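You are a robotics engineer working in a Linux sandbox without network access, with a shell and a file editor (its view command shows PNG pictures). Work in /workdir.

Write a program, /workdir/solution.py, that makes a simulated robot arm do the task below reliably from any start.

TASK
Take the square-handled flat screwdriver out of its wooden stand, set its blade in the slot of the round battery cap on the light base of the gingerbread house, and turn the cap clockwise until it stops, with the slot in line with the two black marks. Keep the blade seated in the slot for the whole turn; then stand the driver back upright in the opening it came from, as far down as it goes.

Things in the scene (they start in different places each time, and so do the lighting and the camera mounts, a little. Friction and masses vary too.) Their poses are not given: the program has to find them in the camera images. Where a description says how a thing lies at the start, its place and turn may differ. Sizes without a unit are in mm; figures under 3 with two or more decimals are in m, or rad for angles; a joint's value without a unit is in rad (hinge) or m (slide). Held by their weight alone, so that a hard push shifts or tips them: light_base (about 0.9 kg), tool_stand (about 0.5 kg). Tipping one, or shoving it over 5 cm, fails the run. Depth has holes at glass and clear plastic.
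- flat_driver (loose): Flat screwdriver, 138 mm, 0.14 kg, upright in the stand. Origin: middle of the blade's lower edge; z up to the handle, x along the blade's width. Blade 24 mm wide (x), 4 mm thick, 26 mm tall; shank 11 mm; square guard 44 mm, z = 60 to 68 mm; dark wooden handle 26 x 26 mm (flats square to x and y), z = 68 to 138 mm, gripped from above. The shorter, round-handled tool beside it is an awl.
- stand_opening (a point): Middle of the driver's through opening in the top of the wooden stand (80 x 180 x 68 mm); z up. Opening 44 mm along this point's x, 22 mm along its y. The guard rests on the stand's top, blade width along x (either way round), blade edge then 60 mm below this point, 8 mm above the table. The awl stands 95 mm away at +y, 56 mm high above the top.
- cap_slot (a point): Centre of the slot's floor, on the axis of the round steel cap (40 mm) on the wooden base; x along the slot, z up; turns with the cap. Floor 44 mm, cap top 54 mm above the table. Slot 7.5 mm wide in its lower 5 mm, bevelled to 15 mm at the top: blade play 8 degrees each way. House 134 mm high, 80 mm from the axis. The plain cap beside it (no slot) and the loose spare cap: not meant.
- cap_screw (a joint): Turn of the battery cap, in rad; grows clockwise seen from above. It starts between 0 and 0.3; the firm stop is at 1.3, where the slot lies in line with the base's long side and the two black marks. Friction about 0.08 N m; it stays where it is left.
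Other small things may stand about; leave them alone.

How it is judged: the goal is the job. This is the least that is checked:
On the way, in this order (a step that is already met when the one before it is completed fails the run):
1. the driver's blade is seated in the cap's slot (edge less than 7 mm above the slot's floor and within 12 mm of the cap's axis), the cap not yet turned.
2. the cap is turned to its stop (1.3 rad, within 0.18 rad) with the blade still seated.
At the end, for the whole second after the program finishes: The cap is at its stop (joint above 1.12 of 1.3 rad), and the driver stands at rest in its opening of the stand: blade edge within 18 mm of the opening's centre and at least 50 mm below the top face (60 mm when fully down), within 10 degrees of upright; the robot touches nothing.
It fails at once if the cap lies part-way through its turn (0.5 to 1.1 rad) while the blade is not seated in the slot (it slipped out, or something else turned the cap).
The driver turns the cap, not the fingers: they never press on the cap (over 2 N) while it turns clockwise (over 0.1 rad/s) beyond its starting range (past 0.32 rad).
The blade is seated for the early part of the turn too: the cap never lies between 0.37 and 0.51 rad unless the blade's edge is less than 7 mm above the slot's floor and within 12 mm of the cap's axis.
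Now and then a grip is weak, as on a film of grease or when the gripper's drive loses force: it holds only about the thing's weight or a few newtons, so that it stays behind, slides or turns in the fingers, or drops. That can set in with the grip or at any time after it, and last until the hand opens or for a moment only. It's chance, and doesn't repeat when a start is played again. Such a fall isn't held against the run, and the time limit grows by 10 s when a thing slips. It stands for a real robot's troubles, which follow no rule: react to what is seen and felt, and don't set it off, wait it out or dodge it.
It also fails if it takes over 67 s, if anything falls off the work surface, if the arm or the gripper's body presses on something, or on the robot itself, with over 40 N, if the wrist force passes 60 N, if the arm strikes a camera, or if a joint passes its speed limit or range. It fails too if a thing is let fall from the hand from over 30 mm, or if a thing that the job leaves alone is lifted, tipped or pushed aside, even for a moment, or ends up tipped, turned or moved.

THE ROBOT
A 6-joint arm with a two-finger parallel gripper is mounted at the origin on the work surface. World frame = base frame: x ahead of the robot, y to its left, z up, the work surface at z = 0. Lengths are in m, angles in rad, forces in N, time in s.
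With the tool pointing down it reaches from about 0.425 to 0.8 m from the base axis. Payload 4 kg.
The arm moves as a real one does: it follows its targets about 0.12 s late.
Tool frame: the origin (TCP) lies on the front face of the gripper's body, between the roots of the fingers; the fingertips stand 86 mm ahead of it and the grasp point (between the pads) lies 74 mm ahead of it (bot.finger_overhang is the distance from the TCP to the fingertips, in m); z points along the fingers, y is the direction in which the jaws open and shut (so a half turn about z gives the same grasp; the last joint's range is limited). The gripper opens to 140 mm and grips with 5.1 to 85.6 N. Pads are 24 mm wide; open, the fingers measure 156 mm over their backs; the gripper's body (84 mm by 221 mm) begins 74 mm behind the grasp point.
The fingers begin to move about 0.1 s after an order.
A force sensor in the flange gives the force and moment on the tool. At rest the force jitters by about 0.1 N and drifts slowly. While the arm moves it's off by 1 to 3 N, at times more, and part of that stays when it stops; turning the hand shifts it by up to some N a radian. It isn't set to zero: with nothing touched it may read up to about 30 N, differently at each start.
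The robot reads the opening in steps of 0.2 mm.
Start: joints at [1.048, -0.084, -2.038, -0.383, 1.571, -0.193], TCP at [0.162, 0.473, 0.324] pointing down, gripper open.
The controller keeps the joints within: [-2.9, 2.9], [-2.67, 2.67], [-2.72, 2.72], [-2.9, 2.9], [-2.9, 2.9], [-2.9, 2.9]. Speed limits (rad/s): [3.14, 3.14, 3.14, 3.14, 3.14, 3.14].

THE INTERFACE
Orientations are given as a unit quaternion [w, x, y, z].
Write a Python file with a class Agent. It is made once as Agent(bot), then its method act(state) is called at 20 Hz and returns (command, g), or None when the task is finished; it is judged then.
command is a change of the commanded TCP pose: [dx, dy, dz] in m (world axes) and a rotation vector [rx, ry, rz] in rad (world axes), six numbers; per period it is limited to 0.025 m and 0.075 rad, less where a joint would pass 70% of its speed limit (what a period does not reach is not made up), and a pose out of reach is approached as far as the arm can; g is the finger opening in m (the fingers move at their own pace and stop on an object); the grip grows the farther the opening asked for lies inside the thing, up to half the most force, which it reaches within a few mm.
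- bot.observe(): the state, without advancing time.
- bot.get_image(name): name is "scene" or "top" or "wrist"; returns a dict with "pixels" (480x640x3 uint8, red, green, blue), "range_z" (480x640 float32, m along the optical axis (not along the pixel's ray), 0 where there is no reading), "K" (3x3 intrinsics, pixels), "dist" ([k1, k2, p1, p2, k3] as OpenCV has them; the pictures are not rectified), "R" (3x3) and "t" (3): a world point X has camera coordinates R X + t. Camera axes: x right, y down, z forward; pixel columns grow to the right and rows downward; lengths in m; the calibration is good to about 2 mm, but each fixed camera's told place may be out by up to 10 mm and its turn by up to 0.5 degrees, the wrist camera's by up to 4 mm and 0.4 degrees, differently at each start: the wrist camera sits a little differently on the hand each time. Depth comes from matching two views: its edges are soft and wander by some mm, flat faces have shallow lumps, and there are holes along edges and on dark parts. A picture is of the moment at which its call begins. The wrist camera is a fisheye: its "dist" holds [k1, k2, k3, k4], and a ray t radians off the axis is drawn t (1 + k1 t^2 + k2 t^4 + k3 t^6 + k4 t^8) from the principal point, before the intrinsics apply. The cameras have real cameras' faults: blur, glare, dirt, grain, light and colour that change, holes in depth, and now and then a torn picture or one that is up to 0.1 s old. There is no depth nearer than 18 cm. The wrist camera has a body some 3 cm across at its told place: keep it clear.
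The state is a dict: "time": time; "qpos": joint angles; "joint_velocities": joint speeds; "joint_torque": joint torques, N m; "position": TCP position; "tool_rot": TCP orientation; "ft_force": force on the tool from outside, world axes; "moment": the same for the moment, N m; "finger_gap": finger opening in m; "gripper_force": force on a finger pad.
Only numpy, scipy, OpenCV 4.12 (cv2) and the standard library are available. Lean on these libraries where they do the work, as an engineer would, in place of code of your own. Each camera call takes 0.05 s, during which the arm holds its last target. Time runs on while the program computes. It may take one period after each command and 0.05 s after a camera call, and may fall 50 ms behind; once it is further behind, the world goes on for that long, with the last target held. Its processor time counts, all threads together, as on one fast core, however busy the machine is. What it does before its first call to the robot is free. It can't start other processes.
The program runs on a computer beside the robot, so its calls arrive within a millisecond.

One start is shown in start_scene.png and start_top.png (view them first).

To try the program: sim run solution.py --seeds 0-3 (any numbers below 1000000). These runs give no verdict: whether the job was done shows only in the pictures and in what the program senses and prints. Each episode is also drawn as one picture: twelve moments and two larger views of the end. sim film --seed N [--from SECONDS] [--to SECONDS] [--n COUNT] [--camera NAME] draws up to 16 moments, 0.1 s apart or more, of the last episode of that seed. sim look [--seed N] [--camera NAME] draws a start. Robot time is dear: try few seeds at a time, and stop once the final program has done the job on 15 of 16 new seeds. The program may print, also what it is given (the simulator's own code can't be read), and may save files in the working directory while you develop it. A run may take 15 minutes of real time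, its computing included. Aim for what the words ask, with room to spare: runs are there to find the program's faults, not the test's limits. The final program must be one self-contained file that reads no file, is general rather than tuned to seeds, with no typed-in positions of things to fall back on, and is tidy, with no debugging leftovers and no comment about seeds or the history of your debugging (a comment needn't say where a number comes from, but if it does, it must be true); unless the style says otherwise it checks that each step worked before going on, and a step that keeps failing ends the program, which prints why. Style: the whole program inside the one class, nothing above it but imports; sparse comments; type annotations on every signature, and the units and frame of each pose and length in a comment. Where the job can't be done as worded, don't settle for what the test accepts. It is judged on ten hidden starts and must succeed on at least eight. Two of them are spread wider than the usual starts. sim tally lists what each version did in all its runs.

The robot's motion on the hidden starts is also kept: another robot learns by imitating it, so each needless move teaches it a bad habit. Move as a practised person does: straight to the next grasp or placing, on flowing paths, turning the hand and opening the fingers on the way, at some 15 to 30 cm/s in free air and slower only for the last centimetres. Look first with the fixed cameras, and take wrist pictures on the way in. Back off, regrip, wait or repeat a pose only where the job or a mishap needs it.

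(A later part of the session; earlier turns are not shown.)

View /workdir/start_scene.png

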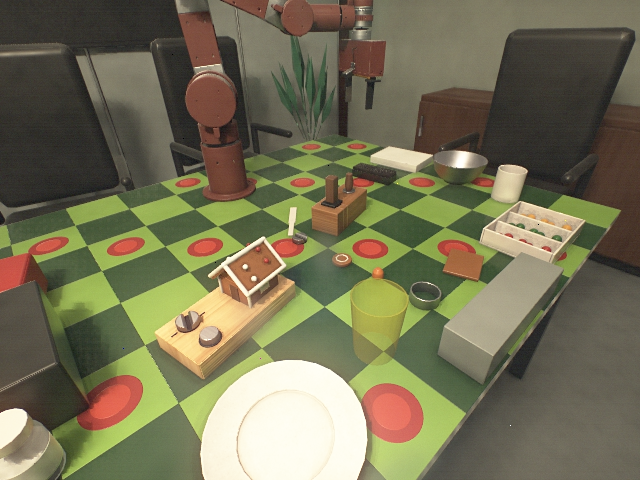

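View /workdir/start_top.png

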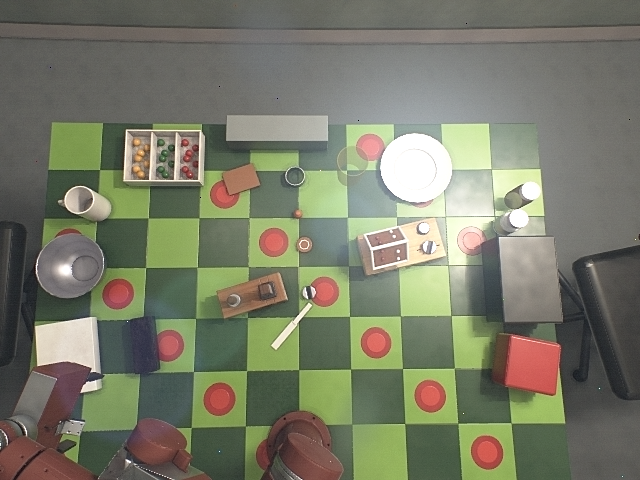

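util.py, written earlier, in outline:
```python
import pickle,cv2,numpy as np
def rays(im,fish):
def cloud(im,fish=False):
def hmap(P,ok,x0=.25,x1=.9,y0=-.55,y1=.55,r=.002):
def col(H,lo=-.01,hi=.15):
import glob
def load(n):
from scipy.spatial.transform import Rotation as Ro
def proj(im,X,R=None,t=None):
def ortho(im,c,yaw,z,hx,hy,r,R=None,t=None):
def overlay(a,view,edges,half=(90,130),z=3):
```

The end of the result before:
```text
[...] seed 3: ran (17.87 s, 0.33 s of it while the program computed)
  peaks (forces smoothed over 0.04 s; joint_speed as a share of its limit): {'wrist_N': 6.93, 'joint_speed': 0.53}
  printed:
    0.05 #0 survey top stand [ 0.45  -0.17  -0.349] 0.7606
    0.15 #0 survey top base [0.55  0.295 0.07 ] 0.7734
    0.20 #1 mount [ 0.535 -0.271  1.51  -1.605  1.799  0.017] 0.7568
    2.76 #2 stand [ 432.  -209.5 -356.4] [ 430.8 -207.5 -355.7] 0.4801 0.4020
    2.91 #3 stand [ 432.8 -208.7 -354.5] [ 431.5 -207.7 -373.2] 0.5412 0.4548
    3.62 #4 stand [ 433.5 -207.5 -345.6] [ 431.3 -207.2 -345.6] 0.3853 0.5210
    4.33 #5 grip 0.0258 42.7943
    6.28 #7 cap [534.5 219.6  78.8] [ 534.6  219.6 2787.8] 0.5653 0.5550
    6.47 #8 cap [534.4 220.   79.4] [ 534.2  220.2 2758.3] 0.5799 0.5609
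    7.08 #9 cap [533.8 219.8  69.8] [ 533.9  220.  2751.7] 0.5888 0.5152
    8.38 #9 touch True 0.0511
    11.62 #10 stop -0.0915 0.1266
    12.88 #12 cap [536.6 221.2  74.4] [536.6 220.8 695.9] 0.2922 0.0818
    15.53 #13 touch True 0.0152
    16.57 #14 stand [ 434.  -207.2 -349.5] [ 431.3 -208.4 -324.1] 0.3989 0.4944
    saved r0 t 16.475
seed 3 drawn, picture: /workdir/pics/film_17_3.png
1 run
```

```bash
cd /workdir; cat > lg.py <<'E'
from util import *
import sys
np.set_printoptions(linewidth=220,suppress=True,precision=2,floatmode='fixed')
d=pickle.load(open(f'data/{sys.argv[1]}/log.pkl','rb')); t0,t1=map(float,sys.argv[2:4]); n=int(sys.argv[4]) if len(sys.argv)>4 else 1
for st,p,r in d['log'][::n]:
    if t0<=st['time']<=t1:
        R=Ro.from_quat(st['tool_rot'],scalar_first=True); g=st['position']+R.apply([0,0,.074]); e=R.as_euler('xyz')
        print(f"{st['time']:.2f} z={g[2]*1000:.1f} yaw={e[2]:.3f} err",(g-p[:3])*1000,f"{e[2]-p[3]:.3f} F",st['ft_force'],'M',st['moment'],f"gap {st['finger_gap']*1000:.1f} {st['gripper_force']:.1f}")
E
python3 lg.py r0 3.3 8.8; python3 lg.py r0 8.8 12.2 2;  python3 lg.py r0 15 17; cat > pv.py <<'E'
from util import *
import sys
d=load(sys.argv[1]); I=list(map(int,sys.argv[2:])) or [i for i,p in enumerate(d['pics']) if p[0]=='wrist']
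ims=[]
for i in I:
    o=cv2.resize(d['pics'][i][2]['pixels'][170:400,180:440],None,fx=1.8,fy=1.8,interpolation=cv2.INTER_CUBIC)[...,::-1].copy()
    cv2.putText(o,f"{i} {d['pics'][i][1]['time']:.2f}",(5,20),0,.7,(255,255,255),2); ims.append(o)
cv2.imwrite('a.png',tile(ims,4))
E
python3 pv.py r0
```

View /workdir/a.png

```text
3.31 z=211.4 yaw=-0.359 err [ 1.52  3.99 23.08] 0.008 F [ 4.13 -3.74  1.68] M [-0.11 -0.07 -0.01] gap 60.0 0.0
3.36 z=205.8 yaw=-0.363 err [ 2.21  3.11 27.21] 0.004 F [ 3.70 -4.26  1.31] M [-0.11 -0.06  0.00] gap 60.0 0.0
3.41 z=197.9 yaw=-0.365 err [ 2.36  3.07 29.25] 0.003 F [ 3.58 -2.87  1.46] M [-0.08 -0.05  0.00] gap 60.0 0.0
3.46 z=188.5 yaw=-0.366 err [ 2.21  3.23 29.86] 0.002 F [ 2.99 -2.54  0.54] M [-0.07 -0.05 -0.01] gap 60.0 0.0
3.51 z=178.5 yaw=-0.366 err [ 2.02  3.31 53.04] 0.001 F [ 2.97 -2.27  1.33] M [-0.06 -0.01 -0.01] gap 60.0 0.0
3.67 z=148.0 yaw=-0.367 err [-1.17  5.49 31.61] 0.001 F [ 1.39 -1.51 -3.72] M [ 0.07  0.16 -0.01] gap 60.0 0.0
3.73 z=147.1 yaw=-0.365 err [ 3.57  2.96 38.40] 0.002 F [ 4.83 -1.06  7.51] M [ 0.01 -0.14 -0.00] gap 60.0 0.0
3.77 z=137.5 yaw=-0.367 err [ 5.66  0.06 34.60] 0.000 F [ 6.75 -5.00  6.02] M [-0.30 -0.28 -0.00] gap 60.0 0.0
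3.83 z=121.4 yaw=-0.368 err [ 1.89  1.81 22.39] -0.001 F [ 4.33 -3.03 -3.36] M [-0.12  0.02 -0.01] gap 60.0 0.0
3.88 z=110.2 yaw=-0.367 err [-0.64  4.05 13.29] -0.000 F [ 2.43 -1.22 -3.84] M [ 0.04  0.04 -0.01] gap 60.0 0.0
3.92 z=105.3 yaw=-0.368 err [-0.59  3.68  9.20] -0.000 F [ 3.95 -2.24 -0.66] M [-0.08 -0.03 -0.00] gap 60.0 0.0
3.98 z=103.5 yaw=-0.368 err [0.37 2.95 7.49] -0.000 F [ 3.84 -3.18  0.37] M [-0.09 -0.08  0.00] gap 60.0 0.0
4.03 z=102.8 yaw=-0.367 err [1.03 2.57 6.81] -0.000 F [ 3.93 -2.80 -0.03] M [-0.08 -0.06 -0.00] gap 60.0 0.0
4.08 z=102.8 yaw=-0.367 err [1.42 2.21 6.81] 0.000 F [ 3.25 -2.73  0.29] M [-0.08 -0.04 -0.00] gap 55.2 0.0
4.12 z=103.1 yaw=-0.367 err [1.75 1.98 7.08] 0.000 F [ 3.54 -2.64  0.61] M [-0.07 -0.05  0.00] gap 46.2 0.0
4.17 z=103.2 yaw=-0.367 err [1.86 1.81 7.23] 0.000 F [ 3.62 -2.62  0.48] M [-0.07 -0.05 -0.01] gap 35.9 0.0
4.22 z=103.2 yaw=-0.367 err [1.73 1.61 7.18] -0.000 F [ 3.50 -2.25  2.36] M [-0.10  0.06  0.00] gap 25.8 43.4
4.28 z=103.2 yaw=-0.367 err [1.80 1.61 7.19] -0.000 F [ 3.22 -2.24  2.49] M [-0.04  0.12 -0.01] gap 25.8 42.8
4.38 z=103.2 yaw=-0.367 err [1.92 1.51 7.00] -0.000 F [ 2.58 -1.80  4.57] M [ 0.11  0.24 -0.03] gap 25.8 42.8
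4.42 z=103.2 yaw=-0.367 err [1.91 1.49 5.58] -0.000 F [ 2.54 -1.53  4.72] M [ 0.13  0.23 -0.02] gap 25.8 42.8
4.47 z=103.2 yaw=-0.367 err [1.87 1.49 2.04] -0.000 F [ 4.91 -2.82  3.03] M [-0.22 -0.29  0.01] gap 25.8 42.8
4.53 z=103.3 yaw=-0.368 err [ 0.71  1.92 -4.16] -0.001 F [ 4.05 -3.46  0.53] M [-0.27 -0.20  0.01] gap 25.8 42.8
4.58 z=104.1 yaw=-0.368 err [ -1.17   3.35 -12.26] -0.001 F [ 3.30 -2.18 -3.64] M [-0.04 -0.02 -0.01] gap 25.8 42.8
4.62 z=108.4 yaw=-0.368 err [ -2.14   4.13 -19.07] -0.001 F [ 2.44 -1.79 -4.07] M [-0.03  0.00 -0.01] gap 25.8 42.8
4.67 z=116.5 yaw=-0.368 err [ -1.91   3.89 -23.21] -0.001 F [ 3.83 -2.59 -3.35] M [-0.09 -0.06 -0.00] gap 25.8 42.8
4.72 z=127.1 yaw=-0.368 err [ -1.37   3.57 -37.61] -0.001 F [ 4.26 -2.09 -3.19] M [-0.12 -0.11  0.00] gap 25.8 42.8
4.83 z=154.2 yaw=-0.367 err [  0.56   2.62 -23.06] 0.000 F [ 4.01 -1.34  0.82] M [-0.07 -0.12 -0.01] gap 25.8 42.8
4.88 z=165.1 yaw=-0.368 err [  0.95   1.85 -24.63] -0.001 F [ 5.45 -2.07 -2.10] M [-0.15 -0.21 -0.01] gap 25.8 42.8
4.92 z=175.1 yaw=-0.368 err [ -0.94   2.39 -27.11] -0.001 F [ 3.33 -2.68 -5.90] M [-0.07  0.08 -0.01] gap 25.8 42.8
4.97 z=188.2 yaw=-0.367 err [ -0.86   1.36 -26.12] -0.000 F [ 3.02 -1.59 -2.48] M [ 0.00 -0.06  0.00] gap 25.8 42.8
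5.03 z=202.0 yaw=-0.368 err [ -1.03  -2.45 -23.02] -0.001 F [ 4.95 -4.08 -1.74] M [-0.19 -0.04  0.00] gap 25.8 42.8
5.08 z=214.6 yaw=-0.369 err [ -1.59  -6.84 -18.70] -0.002 F [ 5.20 -5.30 -0.68] M [-0.20 -0.03  0.00] gap 25.8 42.8
5.12 z=225.7 yaw=-0.369 err [ -2.47 -11.72 -13.23] -0.002 F [ 4.19 -4.51 -0.71] M [-0.17 -0.03 -0.01] gap 25.8 42.8
5.17 z=234.8 yaw=-0.369 err [ -3.55 -17.18  -7.10] -0.003 F [ 3.39 -5.51 -0.21] M [-0.22 -0.01 -0.00] gap 25.8 42.8
5.22 z=241.4 yaw=-0.369 err [ -4.55 -22.21  -1.49] -0.004 F [ 3.31 -6.67  0.33] M [-0.22 -0.01 -0.01] gap 25.8 42.8
5.28 z=245.3 yaw=-0.369 err [ -5.48 -26.22   2.34] -0.004 F [ 3.85 -4.71 -0.66] M [-0.22 -0.01 -0.01] gap 25.8 42.8
5.33 z=246.9 yaw=-0.368 err [ -6.36 -28.82   3.89] -0.003 F [ 3.83 -5.00 -0.72] M [-0.17  0.01 -0.01] gap 25.8 42.8
5.38 z=247.5 yaw=-0.367 err [ -6.76 -30.08   4.48] -0.003 F [ 4.55 -3.70 -0.86] M [-0.14 -0.04  0.00] gap 25.8 42.8
5.42 z=247.7 yaw=-0.366 err [ -6.94 -30.55   4.65] -0.002 F [ 3.62 -3.11 -0.56] M [-0.11 -0.06  0.00] gap 25.8 42.8
5.47 z=247.5 yaw=-0.365 err [ -7.10 -30.61   4.52] -0.002 F [ 3.43 -2.60 -2.29] M [-0.09 -0.04 -0.01] gap 25.8 42.8
5.53 z=247.4 yaw=-0.364 err [ -7.18 -30.62   4.42] -0.001 F [ 3.35 -2.89 -1.90] M [-0.09 -0.05 -0.00] gap 25.8 42.8
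5.58 z=247.4 yaw=-0.363 err [ -7.18 -30.60   4.40] -0.001 F [ 4.31 -3.39 -1.15] M [-0.07 -0.05 -0.01] gap 25.8 42.8
5.62 z=247.4 yaw=-0.363 err [ -7.36 -30.60   4.39] -0.001 F [ 4.09 -3.38 -0.74] M [-0.10 -0.06 -0.00] gap 25.8 42.8
5.67 z=247.1 yaw=-0.362 err [ -7.69 -30.38   4.11] -0.001 F [ 3.68 -2.92 -0.22] M [-0.06 -0.07  0.00] gap 25.8 42.8
5.72 z=246.6 yaw=-0.361 err [ -7.98 -30.34   3.56] -0.001 F [ 2.48 -2.88  0.39] M [-0.08 -0.03 -0.01] gap 25.8 42.8
5.78 z=246.3 yaw=-0.361 err [ -8.07 -30.39   3.25] -0.001 F [ 4.41 -3.85 -1.63] M [-0.09 -0.05 -0.01] gap 25.8 42.8
5.83 z=246.3 yaw=-0.360 err [ -8.01 -30.43   3.27] -0.001 F [ 4.21 -3.22 -1.90] M [-0.07 -0.05 -0.01] gap 25.8 42.8
5.88 z=246.3 yaw=-0.360 err [ -7.94 -30.57   3.34] -0.001 F [ 2.65 -1.43 -1.65] M [-0.09 -0.05  0.00] gap 25.8 42.8
5.92 z=246.3 yaw=-0.359 err [ -7.91 -30.67   3.33] -0.001 F [ 2.11 -1.61 -1.57] M [-0.07 -0.05 -0.01] gap 25.8 42.8
5.97 z=246.3 yaw=-0.359 err [ -7.92 -30.73   3.28] -0.001 F [ 4.20 -1.94 -1.50] M [-0.07 -0.06 -0.01] gap 25.8 42.8
6.03 z=246.2 yaw=-0.358 err [ -7.91 -30.83   3.25] -0.001 F [ 2.59 -3.56 -1.99] M [-0.08 -0.05 -0.00] gap 25.8 42.8
6.08 z=246.2 yaw=-0.358 err [ -7.84 -30.92   3.20] -0.001 F [ 3.76 -3.84 -1.15] M [-0.08 -0.05 -0.01] gap 25.8 42.8
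6.12 z=245.9 yaw=-0.357 err [ -7.77 -30.99   2.94] -0.001 F [ 3.93 -4.77 -1.82] M [-0.07 -0.06 -0.00] gap 25.8 42.8
6.17 z=245.4 yaw=-0.357 err [ -7.85 -31.08   2.45] -0.001 F [ 3.01 -4.60 -1.42] M [-0.08 -0.05 -0.01] gap 25.8 42.8
6.22 z=245.0 yaw=-0.356 err [-11.13 -44.79   2.05] -0.001 F [ 1.92 -3.37 -2.20] M [-0.11 -0.02 -0.00] gap 25.8 42.8
6.33 z=245.0 yaw=-0.352 err [ -7.64 -28.91   2.00] 0.002 F [ 3.25  2.44 -1.27] M [ 0.51 -0.12  0.00] gap 25.8 42.8
6.38 z=244.8 yaw=-0.355 err [ -8.19 -33.16   1.80] -0.001 F [ 2.63 -6.08 -2.75] M [-0.48  0.03 -0.00] gap 25.8 42.8
6.42 z=244.8 yaw=-0.356 err [-11.04 -46.77   1.76] -0.003 F [ 4.42 -4.92 -2.71] M [-0.24 -0.06 -0.00] gap 25.8 42.8
6.53 z=245.0 yaw=-0.350 err [ -7.21 -28.42   2.01] 0.002 F [ 2.94  1.60 -1.69] M [ 0.47 -0.13 -0.01] gap 25.8 42.8
6.58 z=244.6 yaw=-0.353 err [ -7.42 -30.21   1.59] 0.001 F [ 2.59 -5.72 -1.15] M [-0.39  0.03 -0.00] gap 25.8 42.8
6.62 z=244.6 yaw=-0.354 err [ -6.78 -26.84   1.67] 0.004 F [ 4.60 -2.04 -0.62] M [-0.11 -0.10 -0.01] gap 25.8 42.8
6.67 z=244.4 yaw=-0.353 err [ -6.63 -20.72   2.27] 0.010 F [ 3.47  0.92 -1.28] M [ 0.20 -0.03 -0.01] gap 25.8 42.8
6.72 z=243.9 yaw=-0.356 err [ -5.72 -15.80   3.83] 0.012 F [ 4.47 -1.23 -1.68] M [ 0.03 -0.06 -0.00] gap 25.8 42.8
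6.78 z=243.0 yaw=-0.360 err [ -4.39 -10.84   6.54] 0.012 F [ 4.88 -1.17 -0.65] M [ 0.02 -0.10 -0.02] gap 25.8 42.8
6.83 z=241.2 yaw=-0.364 err [-2.99 -5.94 10.05] 0.010 F [ 3.36 -1.60 -1.35] M [ 0.09 -0.05 -0.01] gap 25.8 42.8
6.88 z=238.3 yaw=-0.367 err [-1.27 -2.51 14.14] 0.006 F [ 3.47 -1.79 -0.86] M [ 0.05 -0.07 -0.01] gap 25.8 42.8
6.92 z=234.3 yaw=-0.370 err [ 0.32 -0.75 18.37] 0.003 F [ 4.26 -2.16 -0.18] M [-0.00 -0.09 -0.00] gap 25.8 42.8
6.97 z=228.8 yaw=-0.372 err [ 1.32 -0.02 21.74] 0.002 F [ 4.28 -2.12  0.23] M [-0.05 -0.09 -0.01] gap 25.8 42.8
7.03 z=221.3 yaw=-0.373 err [ 1.57  0.20 32.23] 0.001 F [ 4.78 -3.66 -0.55] M [-0.06 -0.05 -0.00] gap 25.8 42.8
7.12 z=201.5 yaw=-0.374 err [ 0.47 -0.23 21.40] -0.000 F [ 4.96 -2.63 -4.95] M [-0.08 -0.05 -0.00] gap 25.8 42.8
7.17 z=193.3 yaw=-0.374 err [-0.22 -0.36 22.10] -0.000 F [ 1.95 -3.88 -2.66] M [-0.16  0.08 -0.00] gap 25.8 42.8
7.22 z=186.4 yaw=-0.373 err [ 1.23  0.43 23.47] 0.000 F [ 5.02 -1.76  0.23] M [ 0.03 -0.12 -0.01] gap 25.8 42.8
7.28 z=177.4 yaw=-0.374 err [ 1.49 -0.01 21.45] -0.000 F [ 4.19 -2.88 -1.23] M [-0.09 -0.12 -0.01] gap 25.8 42.8
7.33 z=167.8 yaw=-0.374 err [ 0.57 -0.33 17.23] -0.001 F [ 3.67 -4.15 -1.84] M [-0.13 -0.07  0.01] gap 25.8 42.8
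7.38 z=159.7 yaw=-0.374 err [-0.42 -0.12 12.75] -0.000 F [ 3.14 -2.47 -2.29] M [-0.04 -0.02 -0.00] gap 25.8 42.8
7.42 z=153.6 yaw=-0.374 err [-0.73 -0.35  8.71] -0.000 F [ 3.61 -2.11 -2.65] M [-0.07 -0.04 -0.01] gap 25.8 42.8
7.47 z=149.5 yaw=-0.374 err [-0.68 -0.58  5.39] -0.001 F [ 4.26 -2.89 -2.30] M [-0.12 -0.06 -0.00] gap 25.8 42.8
7.53 z=147.3 yaw=-0.374 err [-0.51 -0.17  3.43] -0.000 F [ 3.96 -2.90 -2.83] M [-0.07 -0.03 -0.00] gap 25.8 42.8
7.58 z=146.9 yaw=-0.374 err [0.16 0.12 3.51] -0.000 F [ 3.61 -2.79 -2.01] M [-0.06 -0.03 -0.00] gap 25.8 42.8
7.62 z=147.4 yaw=-0.374 err [1.05 0.18 4.57] -0.000 F [ 3.99 -3.02 -1.46] M [-0.09 -0.07 -0.00] gap 25.8 42.8
7.67 z=147.8 yaw=-0.374 err [1.67 0.49 5.60] -0.000 F [ 3.75 -3.04 -0.72] M [-0.08 -0.06  0.01] gap 25.8 42.8
7.72 z=147.6 yaw=-0.373 err [1.79 0.74 5.96] 0.000 F [ 3.67 -3.03 -0.87] M [-0.06 -0.06 -0.00] gap 25.8 42.8
7.78 z=146.8 yaw=-0.373 err [1.61 0.80 5.81] 0.000 F [ 3.45 -3.46 -1.44] M [-0.08 -0.04 -0.01] gap 25.8 42.8
7.83 z=145.9 yaw=-0.373 err [1.40 0.82 5.52] 0.000 F [ 3.45 -3.22 -1.17] M [-0.08 -0.03 -0.01] gap 25.8 42.8
7.88 z=145.1 yaw=-0.373 err [1.28 0.86 5.35] 0.000 F [ 3.70 -3.13 -0.89] M [-0.08 -0.05 -0.00] gap 25.8 42.8
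7.92 z=144.5 yaw=-0.373 err [1.26 0.94 5.29] 0.001 F [ 3.43 -3.01 -0.91] M [-0.09 -0.03  0.00] gap 25.8 42.8
7.97 z=143.9 yaw=-0.373 err [1.31 0.77 5.29] 0.001 F [ 3.27 -3.36 -1.04] M [-0.33  0.07 -0.00] gap 25.8 42.8
8.03 z=143.2 yaw=-0.373 err [1.28 0.68 5.16] 0.000 F [ 3.33 -3.54 -0.56] M [-0.30  0.02 -0.01] gap 25.8 42.8
8.07 z=142.4 yaw=-0.373 err [1.16 0.76 5.03] 0.000 F [ 3.53 -3.74 -0.86] M [-0.33  0.05  0.00] gap 25.8 42.8
8.12 z=141.8 yaw=-0.373 err [1.14 0.76 4.99] 0.001 F [ 3.43 -3.98 -0.77] M [-0.33  0.06 -0.00] gap 25.8 42.8
8.18 z=141.2 yaw=-0.373 err [1.17 0.74 4.99] 0.001 F [ 3.44 -3.98 -1.25] M [-0.34  0.05 -0.00] gap 25.8 42.8
8.22 z=140.6 yaw=-0.373 err [1.20 0.75 5.02] 0.001 F [ 3.11 -3.89 -1.10] M [-0.40  0.08  0.01] gap 25.8 42.8
8.28 z=140.0 yaw=-0.373 err [1.20 0.75 5.01] 0.001 F [ 2.88 -3.71 -0.92] M [-0.42  0.08  0.00] gap 25.8 42.8
8.32 z=139.4 yaw=-0.373 err [1.19 0.77 4.99] 0.001 F [ 3.23 -4.18 -0.98] M [-0.44  0.10  0.00] gap 25.8 42.8
8.38 z=139.1 yaw=-0.373 err [1.39 0.78 0.00] 0.001 F [ 1.43 -4.88  2.30] M [-0.67  0.65  0.00] gap 25.8 42.8
8.43 z=139.0 yaw=-0.373 err [ 1.74  0.69 -0.07] 0.001 F [ 0.26 -6.08  6.42] M [-0.94  1.12  0.01] gap 25.8 42.8
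8.53 z=139.5 yaw=-0.373 err [0.28 1.15 0.38] 0.001 F [ 3.38 -3.38 -2.44] M [-0.17  0.05  0.01] gap 25.8 42.8
8.57 z=140.7 yaw=-0.373 err [0.15 1.32 1.56] 0.008 F [ 3.30 -3.73 -1.73] M [-0.44  0.18  0.02] gap 25.8 42.8
8.62 z=141.7 yaw=-0.376 err [0.66 1.08 2.57] 0.020 F [ 3.44 -4.05 -1.48] M [-0.48  0.13  0.01] gap 25.8 42.8
8.68 z=142.1 yaw=-0.383 err [0.81 1.00 2.95] 0.038 F [ 3.35 -4.20 -1.56] M [-0.55  0.12  0.01] gap 25.8 42.8
8.72 z=142.0 yaw=-0.397 err [0.73 0.96 2.93] 0.057 F [ 3.43 -4.26 -1.97] M [-0.64  0.12  0.02] gap 25.8 42.8
8.78 z=142.0 yaw=-0.420 err [0.73 0.75 2.87] 0.073 F [ 2.29 -4.36 -1.40] M [-0.69  0.31  0.03] gap 25.8 42.8
8.82 z=141.9 yaw=-0.450 err [0.67 0.57 2.79] 0.083 F [ 1.63 -5.12 -1.52] M [-0.85  0.36  0.03] gap 25.8 42.8
8.93 z=141.9 yaw=-0.523 err [0.66 0.59 2.79] 0.090 F [ 2.94 -5.40 -1.54] M [-0.70  0.27  0.03] gap 25.8 42.8
9.03 z=141.9 yaw=-0.601 err [0.63 0.60 2.76] 0.092 F [ 3.05 -4.69 -1.44] M [-0.71  0.33  0.11] gap 25.8 42.8
9.12 z=141.9 yaw=-0.681 err [0.60 0.57 2.75] 0.093 F [ 2.09 -5.60 -1.32] M [-0.72  0.44  0.11] gap 25.8 42.8
9.22 z=141.9 yaw=-0.761 err [0.57 0.53 2.75] 0.093 F [ 1.29 -5.01 -0.95] M [-0.74  0.53  0.11] gap 25.8 42.8
9.32 z=141.8 yaw=-0.841 err [0.54 0.54 2.73] 0.093 F [ 0.60 -6.09 -0.84] M [-0.70  0.52  0.10] gap 25.8 42.8
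9.43 z=141.9 yaw=-0.921 err [0.52 0.60 2.75] 0.093 F [ 0.50 -5.24 -0.72] M [-0.68  0.49  0.11] gap 25.8 42.8
9.53 z=141.9 yaw=-1.001 err [0.50 0.58 2.75] 0.093 F [ 0.70 -5.73 -0.05] M [-0.69  0.58  0.10] gap 25.8 42.8
9.62 z=141.8 yaw=-1.081 err [0.45 0.57 2.72] 0.093 F [ 0.17 -5.38  0.05] M [-0.70  0.66  0.12] gap 25.8 42.8
9.72 z=141.9 yaw=-1.161 err [0.45 0.64 2.75] 0.093 F [ 0.57 -5.41 -0.82] M [-0.63  0.54  0.11] gap 25.8 42.8
9.82 z=141.8 yaw=-1.241 err [0.40 0.64 2.73] 0.093 F [ 0.21 -5.29 -0.58] M [-0.64  0.62  0.11] gap 25.8 42.8
9.93 z=141.8 yaw=-1.320 err [0.35 0.65 2.71] 0.093 F [ 0.45 -5.37  0.20] M [-0.65  0.70  0.11] gap 25.8 42.8
10.03 z=141.9 yaw=-1.400 err [0.35 0.71 2.74] 0.083 F [-0.23 -4.19 -1.11] M [-0.59  0.57  0.11] gap 25.8 42.8
10.12 z=141.9 yaw=-1.467 err [0.33 0.72 2.74] 0.055 F [-0.53 -4.39 -0.85] M [-0.58  0.63  0.11] gap 25.8 42.8
10.22 z=141.8 yaw=-1.510 err [0.30 0.72 2.73] 0.030 F [-0.12 -5.08 -0.34] M [-0.58  0.65  0.10] gap 25.8 42.8
10.32 z=141.8 yaw=-1.534 err [0.31 0.74 2.74] 0.021 F [-0.73 -5.14 -1.23] M [-0.54  0.60  0.10] gap 25.8 42.8
10.43 z=141.9 yaw=-1.552 err [0.37 0.78 2.80] 0.019 F [-0.61 -4.76 -2.52] M [-0.46  0.51  0.10] gap 25.8 42.8
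10.53 z=142.0 yaw=-1.567 err [0.40 0.82 2.89] 0.018 F [-0.28 -4.08 -3.06] M [-0.42  0.48  0.09] gap 25.8 42.8
10.62 z=142.2 yaw=-1.582 err [0.50 0.90 3.08] 0.018 F [-0.10 -4.15 -3.87] M [-0.34  0.48  0.10] gap 25.8 42.8
10.72 z=142.5 yaw=-1.597 err [0.68 0.99 3.37] 0.018 F [ 0.46 -3.77 -3.80] M [-0.26  0.49  0.10] gap 25.8 42.8
10.82 z=142.6 yaw=-1.612 err [0.78 1.02 3.52] 0.018 F [-0.33 -3.37 -3.00] M [-0.22  0.49  0.09] gap 25.8 42.8
10.93 z=142.7 yaw=-1.627 err [0.83 1.02 3.59] 0.018 F [-0.27 -3.34 -2.97] M [-0.18  0.49  0.10] gap 25.8 42.8
11.03 z=142.8 yaw=-1.642 err [0.86 1.01 3.65] 0.018 F [-0.13 -3.27 -3.10] M [-0.14  0.48  0.10] gap 25.8 42.8
11.12 z=142.8 yaw=-1.657 err [0.84 1.02 3.65] 0.018 F [ 0.03 -2.83 -3.50] M [-0.11  0.51  0.10] gap 25.8 42.8
11.22 z=142.8 yaw=-1.672 err [0.85 1.01 3.65] 0.018 F [-0.34 -2.93 -2.91] M [-0.08  0.51  0.10] gap 25.8 42.8
11.32 z=142.8 yaw=-1.687 err [0.86 1.00 3.67] 0.018 F [-0.45 -3.04 -3.75] M [-0.04  0.48  0.10] gap 25.8 42.8
11.43 z=142.8 yaw=-1.702 err [0.92 0.98 3.73] 0.018 F [-0.20 -2.92 -3.39] M [-0.03  0.48  0.10] gap 25.8 42.8
11.53 z=142.8 yaw=-1.717 err [0.92 0.97 3.74] 0.017 F [-0.35 -2.70 -3.34] M [0.00 0.48 0.11] gap 25.8 42.8
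11.62 z=142.8 yaw=-1.730 err [0.91 0.97 3.74] 0.000 F [-0.27 -2.53 -3.43] M [0.01 0.49 0.14] gap 25.8 42.8
11.72 z=142.8 yaw=-1.733 err [0.89 0.97 3.72] -0.022 F [-0.25 -2.55 -3.09] M [0.03 0.49 0.12] gap 25.8 42.8
11.82 z=142.9 yaw=-1.707 err [0.96 0.94 3.78] -0.057 F [-0.24 -2.74 -3.15] M [0.00 0.50 0.06] gap 25.8 42.8
11.93 z=143.2 yaw=-1.661 err [1.18 0.75 2.64] -0.031 F [ 0.64 -2.82 -1.90] M [-0.09  0.38  0.04] gap 25.8 42.8
12.03 z=144.6 yaw=-1.638 err [ 1.17  0.54 -4.56] -0.007 F [ 1.63 -3.26 -2.85] M [-0.08 -0.01  0.02] gap 25.8 42.8
12.12 z=151.4 yaw=-1.632 err [  0.40   0.25 -15.37] -0.002 F [ 1.70 -2.95 -3.10] M [-0.08  0.01  0.02] gap 25.8 42.8
15.03 z=145.5 yaw=-0.355 err [ 0.83 -0.43 22.78] 0.000 F [ 2.98 -3.80 -1.82] M [-0.08 -0.04 -0.01] gap 25.8 42.8
15.07 z=137.6 yaw=-0.355 err [ 0.91 -0.45 21.85] 0.000 F [ 3.21 -3.76 -0.90] M [-0.08 -0.06 -0.01] gap 25.8 42.8
15.12 z=129.7 yaw=-0.355 err [ 0.83 -0.40 19.79] 0.000 F [ 4.53 -2.75 -0.81] M [-0.08 -0.05 -0.00] gap 25.8 42.8
15.18 z=122.3 yaw=-0.355 err [ 0.54 -0.25 16.71] 0.000 F [ 4.43 -2.42 -0.26] M [-0.08 -0.06 -0.01] gap 25.8 42.8
15.22 z=116.0 yaw=-0.355 err [ 0.23 -0.06 13.12] 0.000 F [ 2.83 -2.98 -1.93] M [-0.09 -0.05  0.01] gap 25.8 42.8
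15.28 z=111.0 yaw=-0.355 err [-0.02  0.12  9.56] 0.000 F [ 2.86 -3.01 -2.18] M [-0.08 -0.04  0.00] gap 25.8 42.8
15.32 z=107.7 yaw=-0.355 err [-0.11  0.19  6.77] 0.000 F [ 3.45 -2.70 -1.98] M [-0.09 -0.06 -0.00] gap 25.8 42.8
15.38 z=105.7 yaw=-0.355 err [-0.09  0.25  5.30] 0.000 F [ 4.23 -2.51 -1.57] M [-0.09 -0.06  0.01] gap 25.8 42.8
15.43 z=104.6 yaw=-0.355 err [-0.04  0.31  4.80] 0.000 F [ 3.93 -2.63 -1.34] M [-0.07 -0.05  0.00] gap 25.8 42.8
15.47 z=103.9 yaw=-0.355 err [0.06 0.33 4.72] 0.000 F [ 3.88 -2.81 -1.25] M [-0.08 -0.05  0.00] gap 25.8 42.8
15.53 z=103.2 yaw=-0.355 err [0.03 0.36 0.00] 0.000 F [ 0.95 -0.24  5.55] M [ 0.34  0.51 -0.01] gap 25.8 42.8
15.57 z=103.2 yaw=-0.355 err [ 0.52  0.06 -0.02] 0.000 F [ 2.50 -1.31  6.78] M [ 0.17  0.33 -0.02] gap 25.8 42.8
15.62 z=103.2 yaw=-0.355 err [0.26 0.12 0.04] 0.000 F [ 5.79 -3.55  2.37] M [-0.31 -0.34  0.02] gap 25.8 42.8
15.68 z=103.2 yaw=-0.355 err [-0.98  1.05  0.01] 0.000 F [ 3.81 -2.40 -0.18] M [-0.06  0.02 -0.00] gap 30.7 0.0
15.72 z=103.9 yaw=-0.354 err [-1.03  1.44  0.70] 0.001 F [ 4.52 -2.53 -0.13] M [-0.03 -0.07 -0.00] gap 39.6 0.0
15.78 z=104.6 yaw=-0.355 err [-0.90  0.97  1.26] 0.000 F [ 4.38 -3.21  0.46] M [-0.13 -0.06 -0.01] gap 50.0 0.0
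15.82 z=104.5 yaw=-0.355 err [-1.01  1.25 -0.07] 0.000 F [ 4.38 -3.04 -0.02] M [-0.08 -0.07  0.00] gap 56.5 0.0
15.88 z=104.4 yaw=-0.355 err [-1.49  1.52 -3.39] 0.000 F [ 4.26 -3.06 -0.58] M [-0.08 -0.05  0.00] gap 58.7 0.0
15.93 z=105.0 yaw=-0.355 err [-2.01  1.77 -8.23] 0.000 F [ 4.08 -3.38 -1.08] M [-0.10 -0.06  0.00] gap 59.6 0.0
15.97 z=107.4 yaw=-0.355 err [ -2.36   2.12 -13.73] 0.000 F [ 4.60 -3.58 -1.85] M [-0.07 -0.06 -0.00] gap 59.8 0.0
16.02 z=112.1 yaw=-0.355 err [ -2.54   2.18 -18.79] 0.000 F [ 3.23 -3.65 -2.43] M [-0.09 -0.05  0.00] gap 60.0 0.0
16.07 z=119.1 yaw=-0.355 err [ -2.49   2.20 -22.59] 0.000 F [ 1.93 -2.56 -3.27] M [-0.08 -0.05 -0.01] gap 60.0 0.0
16.12 z=128.2 yaw=-0.355 err [ -2.27   2.09 -24.49] 0.000 F [ 3.01 -3.09 -2.01] M [-0.09 -0.06 -0.01] gap 60.0 0.0
16.18 z=138.8 yaw=-0.355 err [ -1.91   1.81 -24.68] 0.000 F [ 4.30 -3.82 -1.66] M [-0.09 -0.06 -0.00] gap 60.0 0.0
16.23 z=150.0 yaw=-0.355 err [ -1.47   1.56 -23.04] 0.000 F [ 5.01 -3.56  0.85] M [-0.08 -0.06 -0.00] gap 60.0 0.0
16.27 z=161.1 yaw=-0.355 err [ -1.12   1.30 -19.59] 0.000 F [ 4.54 -3.19  0.47] M [-0.09 -0.05  0.00] gap 60.0 0.0
16.32 z=171.3 yaw=-0.355 err [ -0.79   1.07 -14.64] 0.000 F [ 3.90 -3.37  0.42] M [-0.08 -0.05 -0.00] gap 60.0 0.0
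16.38 z=179.8 yaw=-0.355 err [-0.51  0.86 -8.99] 0.000 F [ 3.39 -3.61  1.60] M [-0.06 -0.05 -0.00] gap 60.0 0.0
16.43 z=186.1 yaw=-0.355 err [-0.36  0.74 -3.80] 0.000 F [ 2.42 -3.23  1.18] M [-0.08 -0.05  0.01] gap 60.0 0.0
```

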